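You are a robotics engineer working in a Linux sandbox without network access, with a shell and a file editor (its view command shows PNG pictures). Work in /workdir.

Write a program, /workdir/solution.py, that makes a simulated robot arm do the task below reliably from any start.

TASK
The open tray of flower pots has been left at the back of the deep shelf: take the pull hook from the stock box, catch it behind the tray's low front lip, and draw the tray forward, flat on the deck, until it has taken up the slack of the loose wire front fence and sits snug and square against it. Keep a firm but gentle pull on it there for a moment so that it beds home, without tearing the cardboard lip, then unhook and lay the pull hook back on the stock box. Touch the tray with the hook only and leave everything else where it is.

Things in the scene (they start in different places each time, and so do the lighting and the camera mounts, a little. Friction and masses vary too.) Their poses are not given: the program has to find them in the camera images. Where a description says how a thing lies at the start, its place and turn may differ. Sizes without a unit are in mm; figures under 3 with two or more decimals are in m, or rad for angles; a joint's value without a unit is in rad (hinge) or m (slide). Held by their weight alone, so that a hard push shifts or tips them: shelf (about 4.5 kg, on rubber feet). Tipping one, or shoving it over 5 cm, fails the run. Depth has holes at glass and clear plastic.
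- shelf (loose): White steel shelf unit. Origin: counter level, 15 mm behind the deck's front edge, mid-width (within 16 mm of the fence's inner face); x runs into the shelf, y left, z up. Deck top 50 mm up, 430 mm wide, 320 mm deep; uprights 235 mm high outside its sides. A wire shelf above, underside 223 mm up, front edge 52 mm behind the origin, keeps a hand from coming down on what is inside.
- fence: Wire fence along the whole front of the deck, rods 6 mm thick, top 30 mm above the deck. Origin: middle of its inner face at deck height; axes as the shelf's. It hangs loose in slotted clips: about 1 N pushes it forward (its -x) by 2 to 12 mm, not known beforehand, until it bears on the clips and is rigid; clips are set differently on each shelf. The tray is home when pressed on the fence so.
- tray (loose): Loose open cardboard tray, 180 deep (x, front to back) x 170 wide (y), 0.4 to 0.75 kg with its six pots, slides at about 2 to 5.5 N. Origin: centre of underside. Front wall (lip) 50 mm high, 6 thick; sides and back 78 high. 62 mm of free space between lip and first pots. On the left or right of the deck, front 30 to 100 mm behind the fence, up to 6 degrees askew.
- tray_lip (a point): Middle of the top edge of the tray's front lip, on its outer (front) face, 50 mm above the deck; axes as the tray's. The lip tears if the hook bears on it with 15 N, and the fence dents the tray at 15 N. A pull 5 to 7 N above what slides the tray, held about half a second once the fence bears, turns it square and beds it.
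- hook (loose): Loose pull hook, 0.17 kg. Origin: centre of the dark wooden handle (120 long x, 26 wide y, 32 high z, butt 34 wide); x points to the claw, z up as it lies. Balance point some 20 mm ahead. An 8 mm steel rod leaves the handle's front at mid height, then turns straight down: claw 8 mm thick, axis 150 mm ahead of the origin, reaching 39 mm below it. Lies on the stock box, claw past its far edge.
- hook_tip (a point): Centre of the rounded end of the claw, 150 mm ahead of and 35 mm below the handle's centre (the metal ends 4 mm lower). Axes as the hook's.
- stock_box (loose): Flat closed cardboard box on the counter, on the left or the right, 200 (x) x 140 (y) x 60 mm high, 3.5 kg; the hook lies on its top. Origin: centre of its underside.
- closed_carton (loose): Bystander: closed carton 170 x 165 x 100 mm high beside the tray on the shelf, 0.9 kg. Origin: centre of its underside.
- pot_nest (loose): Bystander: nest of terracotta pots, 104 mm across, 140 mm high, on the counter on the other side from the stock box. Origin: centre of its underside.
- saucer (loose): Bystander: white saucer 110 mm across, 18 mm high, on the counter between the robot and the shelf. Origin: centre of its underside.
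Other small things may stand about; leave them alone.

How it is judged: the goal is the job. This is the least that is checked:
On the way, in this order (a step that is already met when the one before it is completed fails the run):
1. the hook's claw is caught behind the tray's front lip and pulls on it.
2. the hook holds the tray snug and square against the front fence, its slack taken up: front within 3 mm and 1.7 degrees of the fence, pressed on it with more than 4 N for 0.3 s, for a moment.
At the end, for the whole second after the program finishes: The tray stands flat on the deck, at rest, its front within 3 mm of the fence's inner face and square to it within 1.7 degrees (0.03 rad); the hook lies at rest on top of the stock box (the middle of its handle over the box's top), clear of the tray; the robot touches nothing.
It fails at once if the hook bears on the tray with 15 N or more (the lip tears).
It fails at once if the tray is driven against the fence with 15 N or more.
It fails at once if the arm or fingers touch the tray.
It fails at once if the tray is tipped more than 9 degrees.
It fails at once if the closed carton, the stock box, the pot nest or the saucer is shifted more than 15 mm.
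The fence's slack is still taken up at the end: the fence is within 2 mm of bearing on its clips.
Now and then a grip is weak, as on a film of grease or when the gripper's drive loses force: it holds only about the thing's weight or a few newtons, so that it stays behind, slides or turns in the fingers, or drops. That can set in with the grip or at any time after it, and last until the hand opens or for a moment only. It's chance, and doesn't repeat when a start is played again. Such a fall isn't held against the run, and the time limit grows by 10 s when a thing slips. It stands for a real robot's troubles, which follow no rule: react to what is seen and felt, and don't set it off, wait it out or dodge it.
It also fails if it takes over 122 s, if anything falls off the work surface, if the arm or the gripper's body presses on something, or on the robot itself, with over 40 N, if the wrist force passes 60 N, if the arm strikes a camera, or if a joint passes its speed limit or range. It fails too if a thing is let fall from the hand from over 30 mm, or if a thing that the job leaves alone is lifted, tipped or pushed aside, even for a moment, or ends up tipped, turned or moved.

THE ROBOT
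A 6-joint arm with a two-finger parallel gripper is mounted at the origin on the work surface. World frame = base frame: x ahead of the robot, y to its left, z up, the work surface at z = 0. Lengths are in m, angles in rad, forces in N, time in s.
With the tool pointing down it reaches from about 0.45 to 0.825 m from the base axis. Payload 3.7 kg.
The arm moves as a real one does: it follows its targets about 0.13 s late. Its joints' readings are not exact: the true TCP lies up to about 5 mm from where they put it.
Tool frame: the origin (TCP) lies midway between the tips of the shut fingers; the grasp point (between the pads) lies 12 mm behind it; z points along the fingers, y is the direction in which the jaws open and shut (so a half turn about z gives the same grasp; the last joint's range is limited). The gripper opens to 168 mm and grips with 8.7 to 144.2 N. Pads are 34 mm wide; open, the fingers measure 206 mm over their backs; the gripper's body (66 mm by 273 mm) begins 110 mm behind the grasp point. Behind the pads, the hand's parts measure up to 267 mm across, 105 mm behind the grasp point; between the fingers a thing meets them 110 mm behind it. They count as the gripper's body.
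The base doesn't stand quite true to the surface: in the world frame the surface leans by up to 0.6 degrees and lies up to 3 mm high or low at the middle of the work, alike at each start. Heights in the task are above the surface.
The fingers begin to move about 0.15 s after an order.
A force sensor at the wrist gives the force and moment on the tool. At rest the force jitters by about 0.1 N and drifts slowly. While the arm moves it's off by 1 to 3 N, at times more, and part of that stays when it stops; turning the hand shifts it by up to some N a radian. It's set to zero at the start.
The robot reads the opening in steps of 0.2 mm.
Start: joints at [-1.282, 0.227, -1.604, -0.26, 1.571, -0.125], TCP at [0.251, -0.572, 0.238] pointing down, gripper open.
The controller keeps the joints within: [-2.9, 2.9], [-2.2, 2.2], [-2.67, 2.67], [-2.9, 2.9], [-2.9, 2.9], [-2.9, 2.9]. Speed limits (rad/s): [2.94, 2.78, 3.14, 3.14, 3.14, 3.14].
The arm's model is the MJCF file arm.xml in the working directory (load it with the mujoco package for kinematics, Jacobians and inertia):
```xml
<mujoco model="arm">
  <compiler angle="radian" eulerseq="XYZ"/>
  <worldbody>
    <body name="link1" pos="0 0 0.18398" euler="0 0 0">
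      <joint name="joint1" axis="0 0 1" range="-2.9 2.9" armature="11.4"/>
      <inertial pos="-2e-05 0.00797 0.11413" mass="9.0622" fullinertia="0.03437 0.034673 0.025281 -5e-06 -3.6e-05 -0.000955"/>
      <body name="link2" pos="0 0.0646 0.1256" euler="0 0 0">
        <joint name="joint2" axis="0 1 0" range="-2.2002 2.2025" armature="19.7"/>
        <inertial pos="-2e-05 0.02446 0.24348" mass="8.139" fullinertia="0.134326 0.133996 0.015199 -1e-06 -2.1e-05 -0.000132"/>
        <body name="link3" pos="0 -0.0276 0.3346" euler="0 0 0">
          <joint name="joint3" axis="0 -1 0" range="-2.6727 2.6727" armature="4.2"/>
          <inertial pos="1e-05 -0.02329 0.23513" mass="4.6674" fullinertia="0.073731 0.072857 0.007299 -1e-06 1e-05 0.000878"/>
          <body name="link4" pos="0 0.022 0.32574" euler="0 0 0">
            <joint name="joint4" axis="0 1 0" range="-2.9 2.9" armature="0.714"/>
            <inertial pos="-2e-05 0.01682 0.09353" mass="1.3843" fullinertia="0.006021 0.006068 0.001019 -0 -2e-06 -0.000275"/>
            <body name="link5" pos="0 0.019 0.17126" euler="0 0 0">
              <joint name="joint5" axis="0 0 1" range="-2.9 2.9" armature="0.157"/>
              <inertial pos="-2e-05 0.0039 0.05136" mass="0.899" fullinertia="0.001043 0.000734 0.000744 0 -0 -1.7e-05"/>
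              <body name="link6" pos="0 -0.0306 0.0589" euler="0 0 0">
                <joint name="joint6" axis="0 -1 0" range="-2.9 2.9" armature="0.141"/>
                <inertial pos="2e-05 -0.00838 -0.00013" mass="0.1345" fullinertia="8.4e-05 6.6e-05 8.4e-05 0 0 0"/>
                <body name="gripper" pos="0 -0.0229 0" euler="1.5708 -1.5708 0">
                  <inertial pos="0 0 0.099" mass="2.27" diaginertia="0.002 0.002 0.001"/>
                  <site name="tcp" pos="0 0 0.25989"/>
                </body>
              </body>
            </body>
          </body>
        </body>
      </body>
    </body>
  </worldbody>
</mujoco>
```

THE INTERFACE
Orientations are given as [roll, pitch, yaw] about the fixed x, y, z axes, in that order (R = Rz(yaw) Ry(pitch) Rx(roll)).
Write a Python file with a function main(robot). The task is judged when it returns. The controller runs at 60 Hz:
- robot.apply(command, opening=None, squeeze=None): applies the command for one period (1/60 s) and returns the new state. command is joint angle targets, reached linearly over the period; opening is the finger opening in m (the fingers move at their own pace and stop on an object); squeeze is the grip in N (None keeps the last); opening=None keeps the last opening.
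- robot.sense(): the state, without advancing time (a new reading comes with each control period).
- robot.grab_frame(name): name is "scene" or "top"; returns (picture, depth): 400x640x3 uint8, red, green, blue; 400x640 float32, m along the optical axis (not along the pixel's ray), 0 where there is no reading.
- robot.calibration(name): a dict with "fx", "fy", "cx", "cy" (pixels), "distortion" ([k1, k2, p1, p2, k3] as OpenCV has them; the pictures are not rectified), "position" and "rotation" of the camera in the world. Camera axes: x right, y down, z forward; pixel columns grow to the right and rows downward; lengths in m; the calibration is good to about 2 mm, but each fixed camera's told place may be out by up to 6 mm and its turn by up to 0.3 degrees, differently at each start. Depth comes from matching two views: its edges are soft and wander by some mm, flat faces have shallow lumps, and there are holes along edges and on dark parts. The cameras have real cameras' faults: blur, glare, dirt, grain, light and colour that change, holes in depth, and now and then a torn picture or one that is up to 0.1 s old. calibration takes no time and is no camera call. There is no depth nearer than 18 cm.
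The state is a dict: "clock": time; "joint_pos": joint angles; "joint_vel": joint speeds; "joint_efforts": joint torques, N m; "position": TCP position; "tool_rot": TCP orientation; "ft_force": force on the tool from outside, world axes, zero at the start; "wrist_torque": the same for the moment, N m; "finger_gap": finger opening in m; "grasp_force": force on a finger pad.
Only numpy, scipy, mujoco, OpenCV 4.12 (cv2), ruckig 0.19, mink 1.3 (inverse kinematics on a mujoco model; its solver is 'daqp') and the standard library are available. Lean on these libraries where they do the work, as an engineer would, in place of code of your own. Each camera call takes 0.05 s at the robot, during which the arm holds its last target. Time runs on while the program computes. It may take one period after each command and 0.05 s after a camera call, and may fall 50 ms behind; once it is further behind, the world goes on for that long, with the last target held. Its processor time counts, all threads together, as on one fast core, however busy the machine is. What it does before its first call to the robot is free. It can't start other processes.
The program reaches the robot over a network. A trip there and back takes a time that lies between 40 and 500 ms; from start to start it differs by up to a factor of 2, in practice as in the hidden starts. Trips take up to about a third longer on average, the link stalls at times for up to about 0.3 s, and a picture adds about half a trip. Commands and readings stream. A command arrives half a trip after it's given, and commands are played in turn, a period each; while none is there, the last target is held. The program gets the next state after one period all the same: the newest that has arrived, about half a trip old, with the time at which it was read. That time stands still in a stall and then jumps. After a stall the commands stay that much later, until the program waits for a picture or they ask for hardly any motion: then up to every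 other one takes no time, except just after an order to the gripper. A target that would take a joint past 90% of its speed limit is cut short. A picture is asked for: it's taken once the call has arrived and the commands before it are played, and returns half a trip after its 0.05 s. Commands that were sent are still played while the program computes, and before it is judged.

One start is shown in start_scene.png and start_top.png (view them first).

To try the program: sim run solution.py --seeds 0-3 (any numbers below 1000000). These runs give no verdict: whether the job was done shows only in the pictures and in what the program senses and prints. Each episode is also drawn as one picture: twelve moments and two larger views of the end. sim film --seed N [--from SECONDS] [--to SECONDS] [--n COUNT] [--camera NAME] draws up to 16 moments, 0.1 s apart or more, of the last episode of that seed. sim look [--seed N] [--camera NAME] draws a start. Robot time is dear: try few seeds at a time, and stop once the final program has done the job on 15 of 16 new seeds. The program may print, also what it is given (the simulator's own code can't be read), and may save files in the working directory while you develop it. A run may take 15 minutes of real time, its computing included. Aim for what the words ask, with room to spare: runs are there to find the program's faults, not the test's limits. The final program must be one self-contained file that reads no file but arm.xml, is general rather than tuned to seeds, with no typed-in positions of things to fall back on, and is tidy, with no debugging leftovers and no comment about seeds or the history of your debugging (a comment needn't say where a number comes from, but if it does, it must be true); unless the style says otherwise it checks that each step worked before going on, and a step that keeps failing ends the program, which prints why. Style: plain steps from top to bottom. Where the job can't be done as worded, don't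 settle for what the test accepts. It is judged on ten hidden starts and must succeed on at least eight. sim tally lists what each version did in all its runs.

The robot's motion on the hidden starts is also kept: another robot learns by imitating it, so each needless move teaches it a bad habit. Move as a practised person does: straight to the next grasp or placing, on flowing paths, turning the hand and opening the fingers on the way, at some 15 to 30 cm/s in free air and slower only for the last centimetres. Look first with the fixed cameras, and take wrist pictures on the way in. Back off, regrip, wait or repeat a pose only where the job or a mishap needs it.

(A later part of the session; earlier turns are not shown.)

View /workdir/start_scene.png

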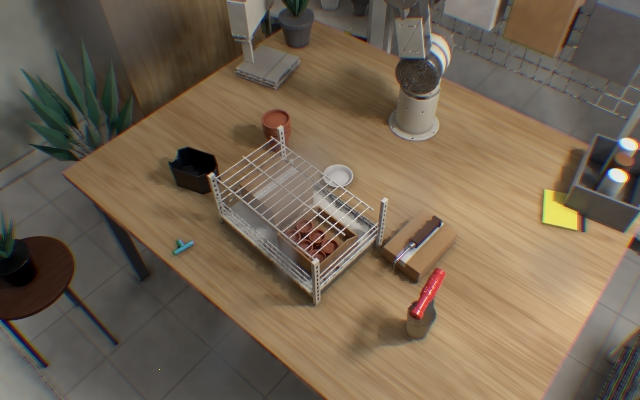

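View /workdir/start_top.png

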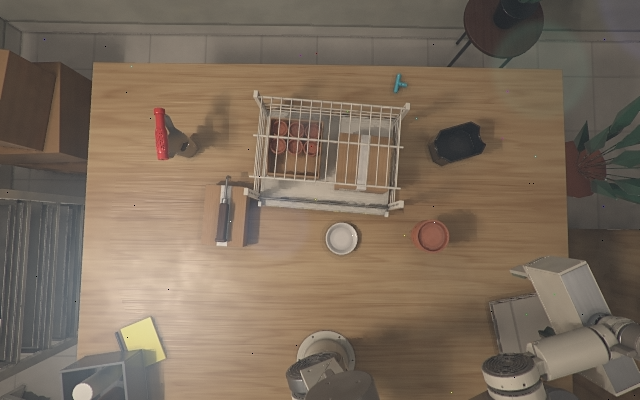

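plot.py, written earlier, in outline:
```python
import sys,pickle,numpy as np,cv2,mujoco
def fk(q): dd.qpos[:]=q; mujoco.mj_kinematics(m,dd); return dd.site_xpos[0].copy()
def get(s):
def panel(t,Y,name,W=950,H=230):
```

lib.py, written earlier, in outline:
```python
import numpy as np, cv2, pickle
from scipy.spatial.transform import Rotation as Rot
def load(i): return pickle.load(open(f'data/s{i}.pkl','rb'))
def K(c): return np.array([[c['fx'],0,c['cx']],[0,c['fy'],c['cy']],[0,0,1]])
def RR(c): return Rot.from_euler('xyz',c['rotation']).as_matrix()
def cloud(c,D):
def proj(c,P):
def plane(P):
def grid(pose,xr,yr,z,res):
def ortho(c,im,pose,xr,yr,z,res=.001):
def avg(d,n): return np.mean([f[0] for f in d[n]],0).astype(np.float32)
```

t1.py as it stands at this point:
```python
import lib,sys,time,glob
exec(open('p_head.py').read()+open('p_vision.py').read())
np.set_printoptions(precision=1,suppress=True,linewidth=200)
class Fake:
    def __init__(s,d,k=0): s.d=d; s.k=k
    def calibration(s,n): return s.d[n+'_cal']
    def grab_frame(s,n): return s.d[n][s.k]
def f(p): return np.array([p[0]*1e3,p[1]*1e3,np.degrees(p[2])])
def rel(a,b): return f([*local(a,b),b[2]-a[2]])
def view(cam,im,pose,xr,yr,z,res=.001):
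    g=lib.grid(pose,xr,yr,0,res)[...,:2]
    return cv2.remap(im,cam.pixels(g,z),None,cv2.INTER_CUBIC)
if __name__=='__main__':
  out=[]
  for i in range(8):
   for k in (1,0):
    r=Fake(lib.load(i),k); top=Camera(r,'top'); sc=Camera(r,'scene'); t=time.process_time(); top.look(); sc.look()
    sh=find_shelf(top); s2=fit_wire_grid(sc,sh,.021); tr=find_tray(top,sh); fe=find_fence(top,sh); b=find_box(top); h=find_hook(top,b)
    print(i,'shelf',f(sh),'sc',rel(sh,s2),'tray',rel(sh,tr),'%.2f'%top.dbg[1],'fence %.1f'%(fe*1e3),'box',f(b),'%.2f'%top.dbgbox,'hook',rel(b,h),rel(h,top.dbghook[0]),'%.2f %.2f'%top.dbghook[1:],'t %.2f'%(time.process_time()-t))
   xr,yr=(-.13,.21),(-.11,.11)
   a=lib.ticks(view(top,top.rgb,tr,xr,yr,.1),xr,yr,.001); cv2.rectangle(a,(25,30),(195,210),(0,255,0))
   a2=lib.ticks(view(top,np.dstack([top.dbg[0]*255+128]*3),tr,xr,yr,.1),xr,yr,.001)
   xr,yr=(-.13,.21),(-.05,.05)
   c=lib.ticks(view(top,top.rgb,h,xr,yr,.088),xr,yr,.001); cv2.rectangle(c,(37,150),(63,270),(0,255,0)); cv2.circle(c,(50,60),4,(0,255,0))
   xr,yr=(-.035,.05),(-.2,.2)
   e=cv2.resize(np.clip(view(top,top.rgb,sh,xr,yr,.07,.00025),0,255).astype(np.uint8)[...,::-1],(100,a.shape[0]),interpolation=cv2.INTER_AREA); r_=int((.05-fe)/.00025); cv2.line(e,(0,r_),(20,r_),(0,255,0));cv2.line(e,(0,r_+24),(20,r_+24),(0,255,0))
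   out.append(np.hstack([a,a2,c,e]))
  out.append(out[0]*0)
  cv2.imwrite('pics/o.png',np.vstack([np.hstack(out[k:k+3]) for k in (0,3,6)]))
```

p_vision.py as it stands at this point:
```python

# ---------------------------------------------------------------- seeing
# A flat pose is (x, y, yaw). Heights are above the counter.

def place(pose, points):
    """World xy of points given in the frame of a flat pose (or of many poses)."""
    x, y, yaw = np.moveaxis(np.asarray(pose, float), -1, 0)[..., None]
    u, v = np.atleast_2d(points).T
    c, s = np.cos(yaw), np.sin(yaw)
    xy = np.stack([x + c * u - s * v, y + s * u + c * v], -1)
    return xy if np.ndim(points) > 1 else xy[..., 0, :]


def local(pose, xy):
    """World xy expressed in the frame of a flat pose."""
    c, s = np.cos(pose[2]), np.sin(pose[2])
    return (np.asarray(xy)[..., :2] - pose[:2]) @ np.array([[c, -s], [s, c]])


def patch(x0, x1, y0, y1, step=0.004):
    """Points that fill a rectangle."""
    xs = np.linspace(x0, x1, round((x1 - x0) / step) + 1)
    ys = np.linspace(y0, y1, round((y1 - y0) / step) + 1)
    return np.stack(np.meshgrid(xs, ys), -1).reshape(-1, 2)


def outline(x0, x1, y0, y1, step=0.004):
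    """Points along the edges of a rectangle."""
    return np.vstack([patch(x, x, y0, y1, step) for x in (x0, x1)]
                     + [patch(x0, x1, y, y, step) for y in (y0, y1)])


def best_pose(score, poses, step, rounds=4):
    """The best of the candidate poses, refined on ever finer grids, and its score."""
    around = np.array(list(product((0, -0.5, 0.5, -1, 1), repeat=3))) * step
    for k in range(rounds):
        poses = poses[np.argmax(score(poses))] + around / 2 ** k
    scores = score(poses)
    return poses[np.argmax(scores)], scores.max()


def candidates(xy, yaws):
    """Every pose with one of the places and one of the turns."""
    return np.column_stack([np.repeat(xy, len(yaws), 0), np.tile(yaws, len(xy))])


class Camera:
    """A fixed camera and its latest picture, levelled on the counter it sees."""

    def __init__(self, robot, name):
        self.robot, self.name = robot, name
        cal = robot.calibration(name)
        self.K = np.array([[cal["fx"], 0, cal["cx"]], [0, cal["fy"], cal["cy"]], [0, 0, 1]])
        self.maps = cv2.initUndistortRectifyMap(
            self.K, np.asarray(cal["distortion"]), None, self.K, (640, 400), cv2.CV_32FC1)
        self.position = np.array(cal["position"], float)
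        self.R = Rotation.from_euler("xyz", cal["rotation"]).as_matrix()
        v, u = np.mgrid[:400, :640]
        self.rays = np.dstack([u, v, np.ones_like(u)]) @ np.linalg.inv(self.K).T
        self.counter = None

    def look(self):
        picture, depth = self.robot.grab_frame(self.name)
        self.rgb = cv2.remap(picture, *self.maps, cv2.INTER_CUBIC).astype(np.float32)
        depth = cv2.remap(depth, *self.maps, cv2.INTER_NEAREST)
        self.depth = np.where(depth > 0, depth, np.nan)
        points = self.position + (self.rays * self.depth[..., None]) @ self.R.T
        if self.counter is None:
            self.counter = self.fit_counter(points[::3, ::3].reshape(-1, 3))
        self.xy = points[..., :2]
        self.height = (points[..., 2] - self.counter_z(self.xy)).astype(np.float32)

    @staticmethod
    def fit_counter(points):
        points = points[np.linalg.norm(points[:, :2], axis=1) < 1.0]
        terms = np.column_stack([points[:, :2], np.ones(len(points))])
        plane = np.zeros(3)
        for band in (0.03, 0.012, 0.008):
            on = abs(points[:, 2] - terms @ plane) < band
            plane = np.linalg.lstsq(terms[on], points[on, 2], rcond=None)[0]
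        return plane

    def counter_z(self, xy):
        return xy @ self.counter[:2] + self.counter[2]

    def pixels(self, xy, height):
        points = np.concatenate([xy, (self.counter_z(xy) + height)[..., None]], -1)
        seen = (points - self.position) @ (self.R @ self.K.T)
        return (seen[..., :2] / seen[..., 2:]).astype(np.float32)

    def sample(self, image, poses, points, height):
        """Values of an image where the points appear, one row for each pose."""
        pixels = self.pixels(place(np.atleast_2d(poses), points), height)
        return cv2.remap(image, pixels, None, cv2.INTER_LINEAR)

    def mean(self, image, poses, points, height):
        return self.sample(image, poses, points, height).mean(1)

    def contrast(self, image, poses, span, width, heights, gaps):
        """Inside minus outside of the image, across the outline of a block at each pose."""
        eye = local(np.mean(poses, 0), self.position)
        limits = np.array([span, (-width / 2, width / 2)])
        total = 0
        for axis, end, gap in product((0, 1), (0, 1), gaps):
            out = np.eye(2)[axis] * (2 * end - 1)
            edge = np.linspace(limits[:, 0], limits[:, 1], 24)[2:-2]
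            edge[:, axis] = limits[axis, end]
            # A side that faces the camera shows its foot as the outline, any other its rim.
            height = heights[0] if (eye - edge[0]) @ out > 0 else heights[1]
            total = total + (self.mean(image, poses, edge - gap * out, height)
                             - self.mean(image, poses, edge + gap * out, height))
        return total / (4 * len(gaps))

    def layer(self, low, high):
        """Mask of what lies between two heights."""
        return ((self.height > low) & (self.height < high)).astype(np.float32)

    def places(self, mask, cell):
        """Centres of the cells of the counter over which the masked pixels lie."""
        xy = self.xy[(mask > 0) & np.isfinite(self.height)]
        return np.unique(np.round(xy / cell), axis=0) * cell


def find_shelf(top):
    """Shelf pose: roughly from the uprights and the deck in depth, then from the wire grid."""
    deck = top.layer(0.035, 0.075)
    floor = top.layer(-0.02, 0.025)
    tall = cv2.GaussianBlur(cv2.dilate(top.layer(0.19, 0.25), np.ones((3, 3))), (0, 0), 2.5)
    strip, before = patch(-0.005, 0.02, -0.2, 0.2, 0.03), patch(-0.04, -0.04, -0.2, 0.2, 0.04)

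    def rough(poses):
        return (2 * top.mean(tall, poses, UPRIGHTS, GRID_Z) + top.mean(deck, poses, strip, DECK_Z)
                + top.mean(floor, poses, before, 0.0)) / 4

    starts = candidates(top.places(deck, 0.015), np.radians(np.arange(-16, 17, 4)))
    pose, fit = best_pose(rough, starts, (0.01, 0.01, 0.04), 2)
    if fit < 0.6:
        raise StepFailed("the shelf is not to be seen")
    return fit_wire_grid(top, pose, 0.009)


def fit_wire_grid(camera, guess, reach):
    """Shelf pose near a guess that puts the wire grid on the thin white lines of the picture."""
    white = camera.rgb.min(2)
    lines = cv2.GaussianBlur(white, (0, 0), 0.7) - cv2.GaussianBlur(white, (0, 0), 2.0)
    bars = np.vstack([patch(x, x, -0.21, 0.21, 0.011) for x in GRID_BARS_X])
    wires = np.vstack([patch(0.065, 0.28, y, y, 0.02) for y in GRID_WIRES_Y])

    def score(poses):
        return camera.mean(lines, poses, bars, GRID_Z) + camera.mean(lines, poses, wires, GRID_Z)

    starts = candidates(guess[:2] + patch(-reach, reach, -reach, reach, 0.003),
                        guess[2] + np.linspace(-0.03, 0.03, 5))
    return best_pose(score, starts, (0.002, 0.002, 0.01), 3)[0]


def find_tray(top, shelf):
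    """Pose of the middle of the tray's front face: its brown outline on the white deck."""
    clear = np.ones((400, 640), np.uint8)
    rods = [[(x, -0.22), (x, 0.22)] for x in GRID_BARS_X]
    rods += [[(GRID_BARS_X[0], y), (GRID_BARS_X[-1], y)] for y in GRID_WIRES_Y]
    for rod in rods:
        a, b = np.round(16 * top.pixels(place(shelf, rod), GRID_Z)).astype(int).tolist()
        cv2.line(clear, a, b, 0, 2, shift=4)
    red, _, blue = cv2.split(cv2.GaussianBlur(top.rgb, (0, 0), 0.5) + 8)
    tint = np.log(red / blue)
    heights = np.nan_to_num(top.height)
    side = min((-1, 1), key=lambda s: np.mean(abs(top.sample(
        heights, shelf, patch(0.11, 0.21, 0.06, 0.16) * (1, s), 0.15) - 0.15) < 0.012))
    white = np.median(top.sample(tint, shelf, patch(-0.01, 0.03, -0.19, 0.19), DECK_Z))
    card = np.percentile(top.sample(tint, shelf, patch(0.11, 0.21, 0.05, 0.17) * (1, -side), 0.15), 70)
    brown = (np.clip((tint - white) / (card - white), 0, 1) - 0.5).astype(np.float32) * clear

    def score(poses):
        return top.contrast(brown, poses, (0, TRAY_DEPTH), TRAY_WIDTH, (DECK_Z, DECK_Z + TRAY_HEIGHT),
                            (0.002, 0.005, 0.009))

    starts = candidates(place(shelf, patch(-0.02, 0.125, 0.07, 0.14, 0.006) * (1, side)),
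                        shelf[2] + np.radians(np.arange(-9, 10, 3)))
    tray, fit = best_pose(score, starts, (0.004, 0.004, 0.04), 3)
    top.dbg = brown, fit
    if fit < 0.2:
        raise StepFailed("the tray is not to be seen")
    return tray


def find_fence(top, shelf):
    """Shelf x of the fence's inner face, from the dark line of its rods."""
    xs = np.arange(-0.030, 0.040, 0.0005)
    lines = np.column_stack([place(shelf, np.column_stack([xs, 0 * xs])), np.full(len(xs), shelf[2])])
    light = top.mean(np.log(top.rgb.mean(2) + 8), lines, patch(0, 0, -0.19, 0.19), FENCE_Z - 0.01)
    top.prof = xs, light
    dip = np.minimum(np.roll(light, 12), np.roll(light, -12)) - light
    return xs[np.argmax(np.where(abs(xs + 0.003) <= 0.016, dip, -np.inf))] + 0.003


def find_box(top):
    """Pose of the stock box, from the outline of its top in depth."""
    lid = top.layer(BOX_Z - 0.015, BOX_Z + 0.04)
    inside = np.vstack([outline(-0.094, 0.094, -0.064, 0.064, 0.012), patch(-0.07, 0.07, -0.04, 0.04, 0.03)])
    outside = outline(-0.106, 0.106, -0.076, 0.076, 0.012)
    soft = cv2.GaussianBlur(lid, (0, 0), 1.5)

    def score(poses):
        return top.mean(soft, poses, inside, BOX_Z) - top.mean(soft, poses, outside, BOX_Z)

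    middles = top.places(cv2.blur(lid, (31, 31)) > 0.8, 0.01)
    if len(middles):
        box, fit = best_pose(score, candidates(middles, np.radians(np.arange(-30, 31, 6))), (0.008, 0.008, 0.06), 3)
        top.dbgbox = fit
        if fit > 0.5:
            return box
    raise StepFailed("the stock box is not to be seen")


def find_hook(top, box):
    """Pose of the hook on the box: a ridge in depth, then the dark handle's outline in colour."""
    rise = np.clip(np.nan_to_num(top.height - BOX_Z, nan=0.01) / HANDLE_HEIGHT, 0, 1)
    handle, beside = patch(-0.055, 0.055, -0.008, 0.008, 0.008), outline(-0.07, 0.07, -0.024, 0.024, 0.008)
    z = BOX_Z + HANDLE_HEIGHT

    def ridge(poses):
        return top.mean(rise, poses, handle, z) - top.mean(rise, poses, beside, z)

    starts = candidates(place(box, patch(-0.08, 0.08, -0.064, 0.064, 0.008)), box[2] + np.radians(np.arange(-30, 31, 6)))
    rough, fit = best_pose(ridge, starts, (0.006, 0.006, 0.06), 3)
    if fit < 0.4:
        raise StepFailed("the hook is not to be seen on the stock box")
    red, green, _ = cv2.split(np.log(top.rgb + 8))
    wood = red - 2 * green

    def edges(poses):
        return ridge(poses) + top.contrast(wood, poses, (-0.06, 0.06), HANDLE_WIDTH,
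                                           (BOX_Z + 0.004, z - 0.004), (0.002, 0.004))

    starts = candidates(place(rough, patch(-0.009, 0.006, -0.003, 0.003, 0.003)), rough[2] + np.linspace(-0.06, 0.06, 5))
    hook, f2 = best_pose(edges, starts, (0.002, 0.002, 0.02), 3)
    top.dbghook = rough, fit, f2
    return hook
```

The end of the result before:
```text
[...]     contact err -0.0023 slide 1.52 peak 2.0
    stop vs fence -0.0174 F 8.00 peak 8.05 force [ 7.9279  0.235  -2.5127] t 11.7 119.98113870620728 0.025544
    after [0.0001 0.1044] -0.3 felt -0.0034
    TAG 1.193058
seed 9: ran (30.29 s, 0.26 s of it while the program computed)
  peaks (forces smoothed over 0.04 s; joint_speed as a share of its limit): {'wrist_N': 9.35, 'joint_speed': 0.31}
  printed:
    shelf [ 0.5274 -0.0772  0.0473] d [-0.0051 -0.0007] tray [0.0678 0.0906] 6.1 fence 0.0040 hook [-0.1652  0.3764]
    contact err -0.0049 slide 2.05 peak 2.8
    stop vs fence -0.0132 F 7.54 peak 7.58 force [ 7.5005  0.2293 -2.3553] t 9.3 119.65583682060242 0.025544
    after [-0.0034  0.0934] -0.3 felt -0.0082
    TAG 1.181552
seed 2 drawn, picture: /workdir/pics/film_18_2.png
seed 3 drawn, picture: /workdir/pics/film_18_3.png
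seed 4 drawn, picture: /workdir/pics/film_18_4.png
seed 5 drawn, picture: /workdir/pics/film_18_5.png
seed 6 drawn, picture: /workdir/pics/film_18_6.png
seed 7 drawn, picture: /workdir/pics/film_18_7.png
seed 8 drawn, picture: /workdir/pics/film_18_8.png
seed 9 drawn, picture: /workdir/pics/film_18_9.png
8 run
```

```bash
cd /workdir; cat > t4.py <<'E'
from plot import *
ps=[]
for s in sys.argv[1:]:
    o=get(s); t=o['clock']; T=o['wrist_torque'][:,1]; i=np.argmin(T); j=np.argmax(o['position'][:i,0]*(abs(o['position'][:i,1]-o['position'][i,1])<.03)); k=slice(j,i+70)
    ps.append(panel(t[k],np.c_[o['ft_force'][k],-T[k]/.3],s,H=280))
if len(ps)%2: ps.append(ps[0]*0)
cv2.imwrite('pics/p.png',np.vstack([np.hstack(ps[i:i+2]) for i in range(0,len(ps),2)]))
E
python t4.py 2 3 4 5 6 7 8 9
cat > t5.py <<'E'
from lib import *
from plot import fk
rows=[]
for n in ('scene','top'):
  A=[];B=[]
  for s in range(2,10):
    d=pickle.load(open(f'data/r{s}.pkl','rb')); p=fk(d['log'][d[n+'_at'][1]-1][0]); c=d[n+'_cal']; u,v=proj(c,p+[.03,0,0]).astype(int)
    im,D=d[n][1]; z=cloud(c,D)[...,2]
    h=cv2.applyColorMap(np.clip(np.nan_to_num(z)/0.28*255,0,255).astype(np.uint8),cv2.COLORMAP_TURBO); h[np.isnan(z)]=0
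    cr=lambda x,i:cv2.resize(x[v-50:v+50,u-40:u+40],None,fx=3,fy=3,interpolation=i)
    A.append(cr(im[...,::-1],2)); B.append(cr(h,0))
  rows+=[np.hstack(A),np.hstack(B)]
cv2.imwrite('pics/o.png',np.vstack(rows))
E
python t5.py
```

View /workdir/pics/p.png

View /workdir/pics/o.png

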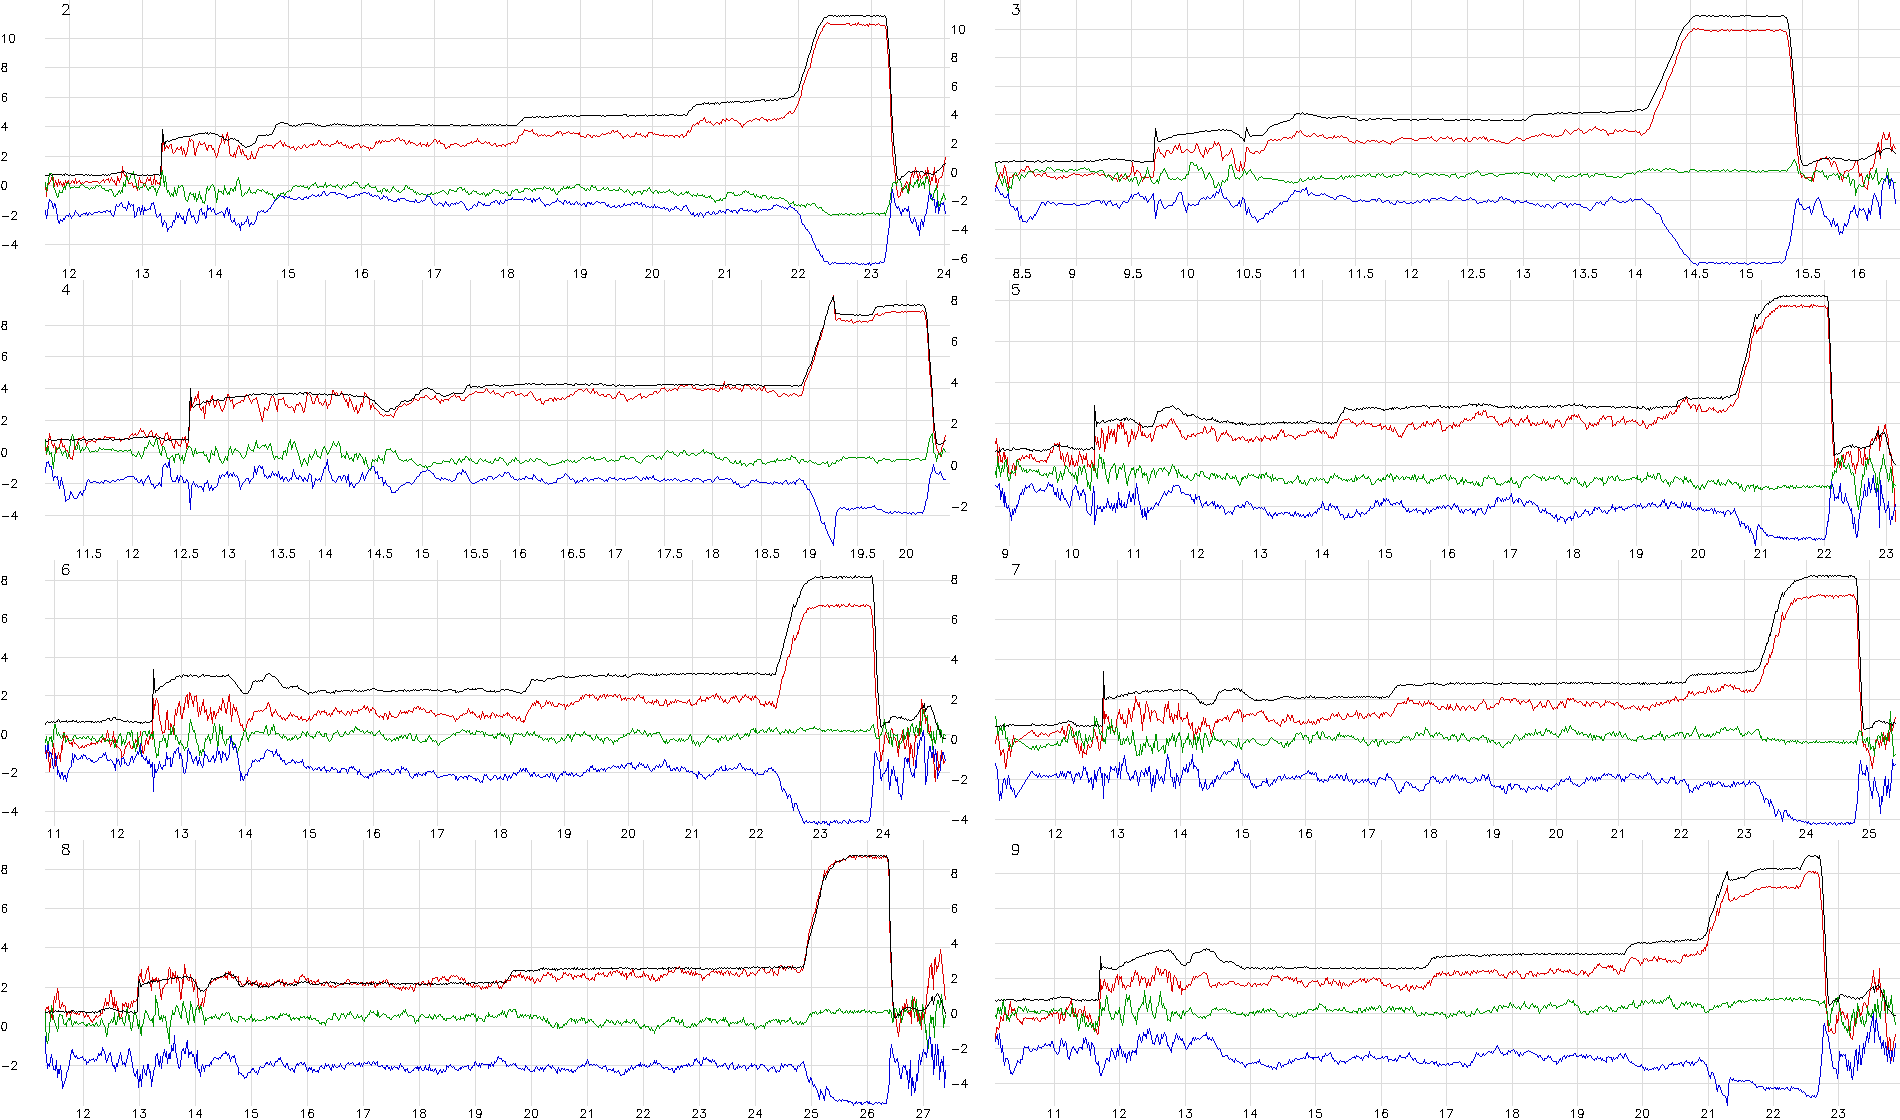

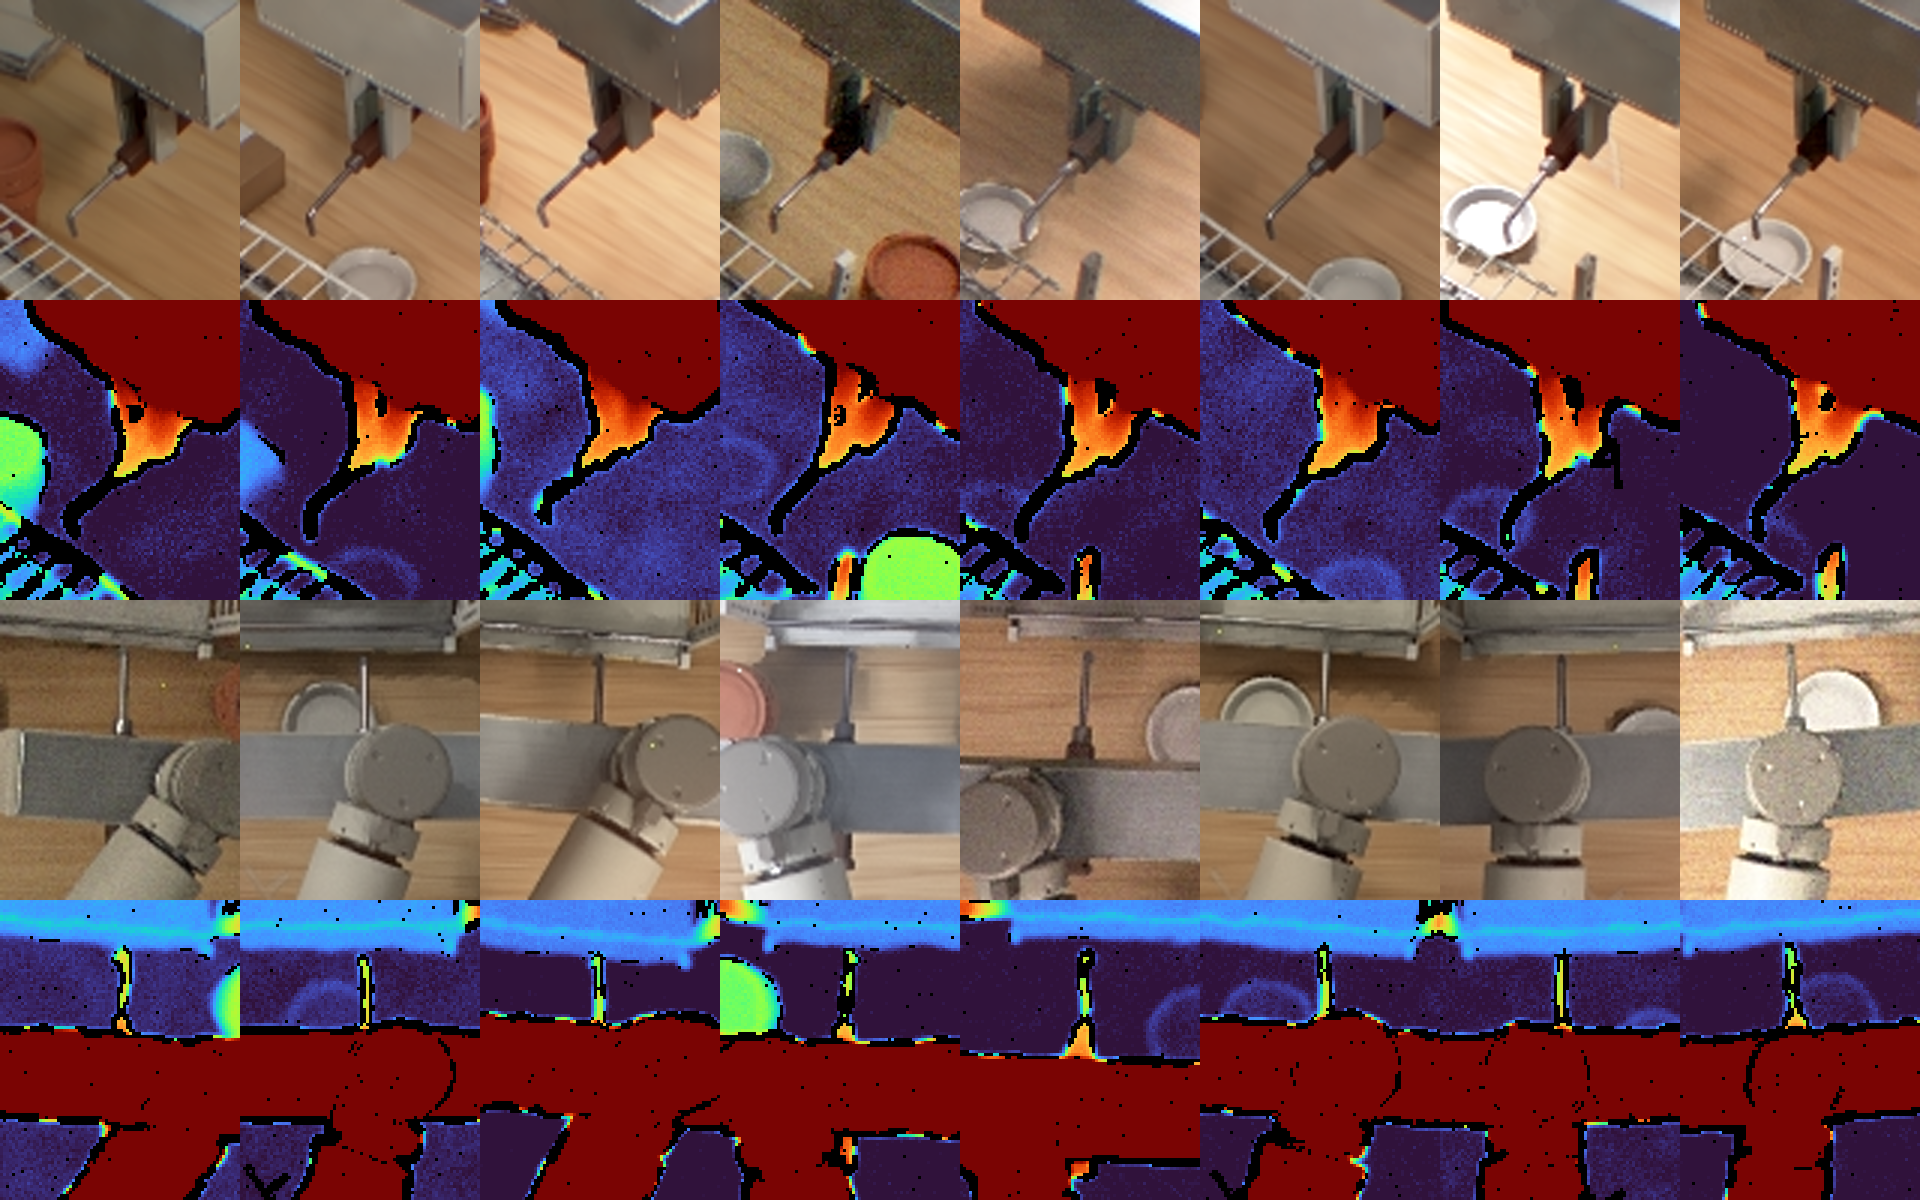

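```bash
cd /workdir; python - <<'E'
s=open('p_vision.py').read()
s=s.replace("repeat=3))) * step","repeat=len(step)))) * step")
s=s.replace('''        self.counter = None

''','''        self.counter = self.first_height = None

''')
s=s.replace('''        self.depth = np.where(depth > 0, depth, np.nan)
        points = self.position + (self.rays * self.depth[..., None]) @ self.R.T
''','''        points = self.position + (self.rays * np.where(depth > 0, depth, np.nan)[..., None]) @ self.R.T
''')
s=s.replace('''.astype(np.float32)

    @staticmethod''','''.astype(np.float32)
        if self.first_height is None:
            self.first_height = self.height

    @staticmethod''')
s=s.replace('''    def places(self''','''    def arrivals(self):
        """Mask of what has come into view since the first picture; thin rods show as holes in depth."""
        new = np.isnan(self.height) | (self.height > self.first_height + 0.025)
        return np.where(np.isnan(self.first_height), 0.5, new).astype(np.float32)

    def places(self''')
open('p_vision.py','w').write(s)
E
cat > t6.py <<'E'
from t1 import *
exec(open('p_arm.py').read())
import pickle
def hook_points(hand, grips, points):
    grips=np.atleast_2d(grips)
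    R=Rotation.from_euler('yz',np.column_stack([hand[3]+grips[:,3],np.full(len(grips),hand[4])])).as_matrix()
    return hand[:3]+(points-grips[:,None,:3])@R.transpose(0,2,1)
out=[]
for s in range(2,10):
    d=pickle.load(open(f'data/r{s}.pkl','rb')); r=Fake(d,0); top=Camera(r,'top'); sc=Camera(r,'scene'); top.look(); sc.look()
    sh=find_shelf(top); s2=fit_wire_grid(sc,sh,.021); dd=(s2-sh)[:2]; top.position[:2]+=.45*dd; sc.position[:2]-=.55*dd; sh[:2]+=.45*dd
    pl=(top.counter+sc.counter)/2; m=pl@[.6,0,1]; pl[2]+=np.clip(m,-.003,.003)-m
    i=d['top_at'][1]; L=d['log']; T=np.array([l[2]['wrist_torque'] for l in L]); F=np.array([l[2]['ft_force'] for l in L]); P=np.array([l[2]['position'] for l in L]); j=i+np.argmax(P[i:,2]<P[i:i+250,2].min()+.001)+15
    print(s,'dT',(T[j:j+8]-T[i:i+8]).mean(0)[1].round(3),'dF',(F[j:j+8]-F[i:i+8]).mean(0),'elbow',min(l[0][2] for l in L).round(2))
    for k in (1,2):
        r.k=k; top.look(); sc.look(); hand=Arm.pose_of(L[d['top_at'][k]][2]); g0=np.array([.02,0,.003,np.radians(8)])
        rod=np.linspace((.085,0,0),(.15,0,0),12); claw=np.linspace((.15,0,-.007),HOOK_TIP,5)
        on=np.vstack([rod,claw,np.linspace((-.05,0,0),(.06,0,0),5)])
        off=np.vstack([rod+(0,.018,0),rod-(0,.018,0),np.linspace((.165,0,.005),(.165,0,-.04),8)])
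        for cams in ([sc],[sc,top]):
            t=time.process_time()
            M=[cv2.GaussianBlur(c.arrivals(),(0,0),1.5) for c in cams]
            def score(G):
                p=hook_points(hand,G,np.vstack([on,off])); h=p[...,2]-p[...,:2]@pl[:2]-pl[2]
                v=np.mean([cv2.remap(m,c.pixels(p[...,:2],h),None,1) for c,m in zip(cams,M)],0)
                return v[:,:len(on)].mean(1)-v[:,len(on):].mean(1)-abs(G-g0)@(1,2,4,.1)
            G=np.array(list(product(np.arange(-.06,.061,.01),(-.006,0,.006),(0,.012),g0[3]+np.arange(-.6,1.6,.04))))
            g,f_=best_pose(score,G,(.006,.004,.006,.04),3)
            print('   ',len(cams),(g-g0)*[1e3,1e3,1e3,57.3],'tip',np.diff(hook_points(hand,[g0,g],HOOK_TIP[None])[:,0],axis=0)[0]*1e3,'%.2f %.2f'%(f_,time.process_time()-t),end='')
        print()
    t2=find_tray(top,sh); y=local(sh,t2)[1]; xr,yr=(-.04,.2),(y-.115,y+.1149)
    a=lib.ticks(view(top,top.rgb*1.2,sh,xr,yr,.1,.0005),xr,yr,.0005); out.append(a)
cv2.imwrite('pics/o.png',np.vstack([np.hstack(out[:4]),np.hstack(out[4:])]))
E
OMP_NUM_THREADS=1 python t6.py
```

View /workdir/pics/o.png

```text
2 dT 0.006 dF [ 0.2 -0.1  0. ] elbow -2.51
    1 [-4.5 -7.   1.5  1.7] tip [ 2.6  6.8 -6.1] 0.62 0.03    2 [-5.2 -7.   0.   1.7] tip [ 3.6  6.7 -4.8] 0.71 0.05
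    1 [-3.7 -7.   0.   1.7] tip [ 2.2  6.9 -4.4] 0.66 0.03    2 [-4.5 -8.   0.   0.6] tip [ 4.3  7.7 -2.2] 0.73 0.04
3 dT 0.003 dF [ 0.1  0.2 -0.2] elbow -2.35
    1 [-0.7  0.   0.   0. ] tip [ 0.7  0.  -0.2] 0.76 0.03    2 [0.  2.  0.  1.7] tip [-2.  -2.  -3.5] 0.77 0.04
    1 [-0.7  0.   0.   0. ] tip [ 0.7  0.  -0.2] 0.76 0.03    2 [0.  0.5 0.  0.3] tip [-0.3 -0.5 -0.6] 0.78 0.04
4 dT -0.012 dF [ 0.3  0.2 -0.5] elbow -2.48
    1 [-3.7 -6.5  0.   0. ] tip [ 4.2  6.2 -0.8] 0.67 0.03    2 [-3.7 -5.   0.   0.9] tip [ 3.1  4.8 -2.6] 0.73 0.04
    1 [-6.2 -2.   0.   0. ] tip [ 6.3  1.5 -1.3] 0.71 0.03    2 [-4.5 -4.   0.  -0.3] tip [ 5.   3.6 -0.3] 0.71 0.04
5 dT 0.002 dF [0.4 0.5 0.8] elbow -2.59
    1 [-0.7  0.   0.   4. ] tip [-4.1  0.2 -8.4] 0.80 0.03    2 [-2.2 -0.5  0.   1.7] tip [ 0.2  0.5 -4.1] 0.80 0.04
    1 [-5.5  0.5  0.   2.9] tip [ 1.9 -0.6 -7.3] 0.79 0.03    2 [-3.7  1.   0.   1.7] tip [ 1.6 -1.1 -4.4] 0.79 0.04
6 dT 0.012 dF [0.  0.2 0.5] elbow -2.54
    1 [-2.2  0.5  0.  -1.4] tip [ 3.8 -0.6  2.6] 0.75 0.03    2 [-1.5  0.   0.  -2.3] tip [ 4.  -0.1  4.6] 0.77 0.04
    1 [-4.7 -1.5  0.   0.3] tip [ 4.3  1.4 -1.6] 0.73 0.03    2 [-3.  -1.   0.   0.3] tip [ 2.6  0.9 -1.2] 0.79 0.04
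7 dT -0.021 dF [ 0.7 -0.6  0.3] elbow -2.59
    1 [-3.7 -3.   0.   5.7] tip [ -3.3   3.2 -12.7] 0.76 0.03    2 [-5.5 -6.   0.   1.7] tip [ 3.6  5.8 -4.9] 0.75 0.04
    1 [-7.  -2.5  0.   1.7] tip [ 4.9  2.3 -5.2] 0.73 0.03    2 [-7.  -4.5  0.   0. ] tip [ 7.1  4.2 -1.5] 0.75 0.04
8 dT 0.004 dF [-0.2 -0.3  0.1] elbow -2.52
    1 [-4.7 -1.   0.  -2.9] tip [7.7 1.4 5.3] 0.77 0.03    2 [-3.   0.5  0.  -0.6] tip [ 3.6 -0.3  0.6] 0.78 0.04
    1 [-4.7 -0.5  0.  -2.9] tip [7.7 0.9 5.3] 0.78 0.03    2 [-2.2  0.5  0.  -1.1] tip [ 3.5 -0.3  2. ] 0.79 0.04
9 dT 0.002 dF [ 0.4 -0.1  0.2] elbow -2.6
    1 [ 0.  -2.5  0.   0.6] tip [-0.8  2.5 -1.2] 0.76 0.03    2 [-1.5 -4.5  0.  -1.7] tip [3.1 4.7 3.3] 0.80 0.04
    1 [-0.7 -1.5  0.   1.7] tip [-1.3  1.4 -3.7] 0.75 0.03    2 [-2.2 -3.5  0.  -0.9] tip [3.  3.6 1.4] 0.79 0.04
```

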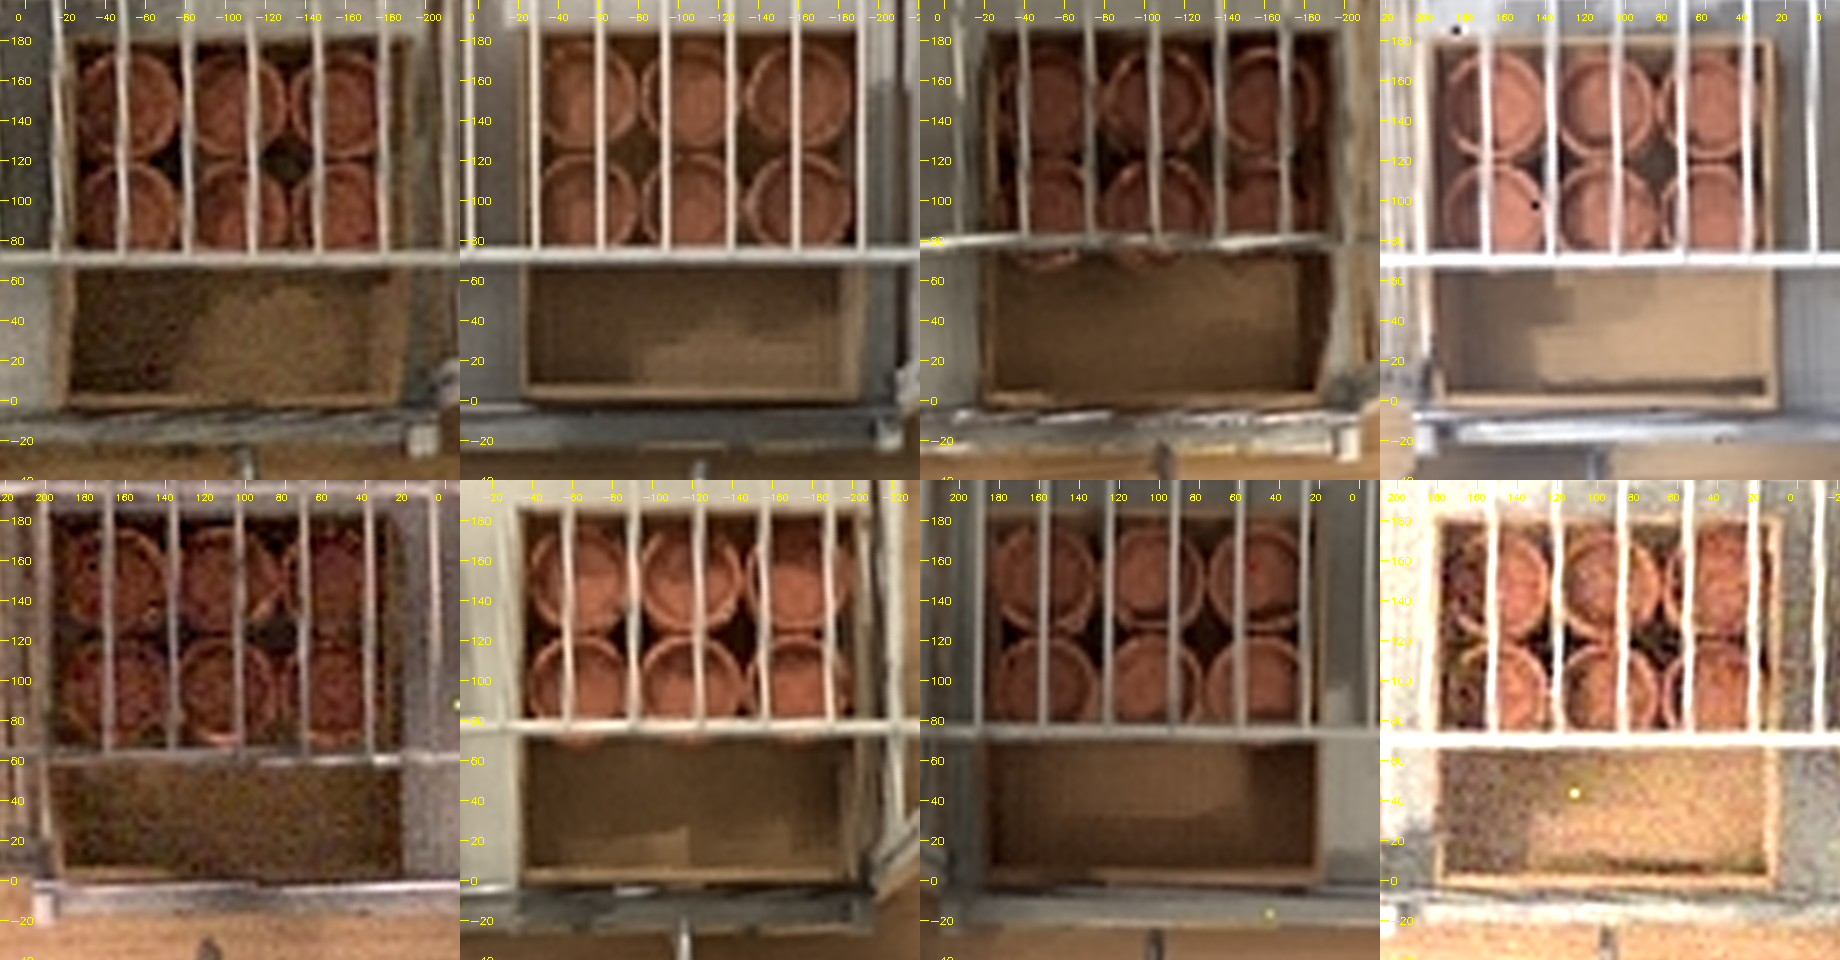

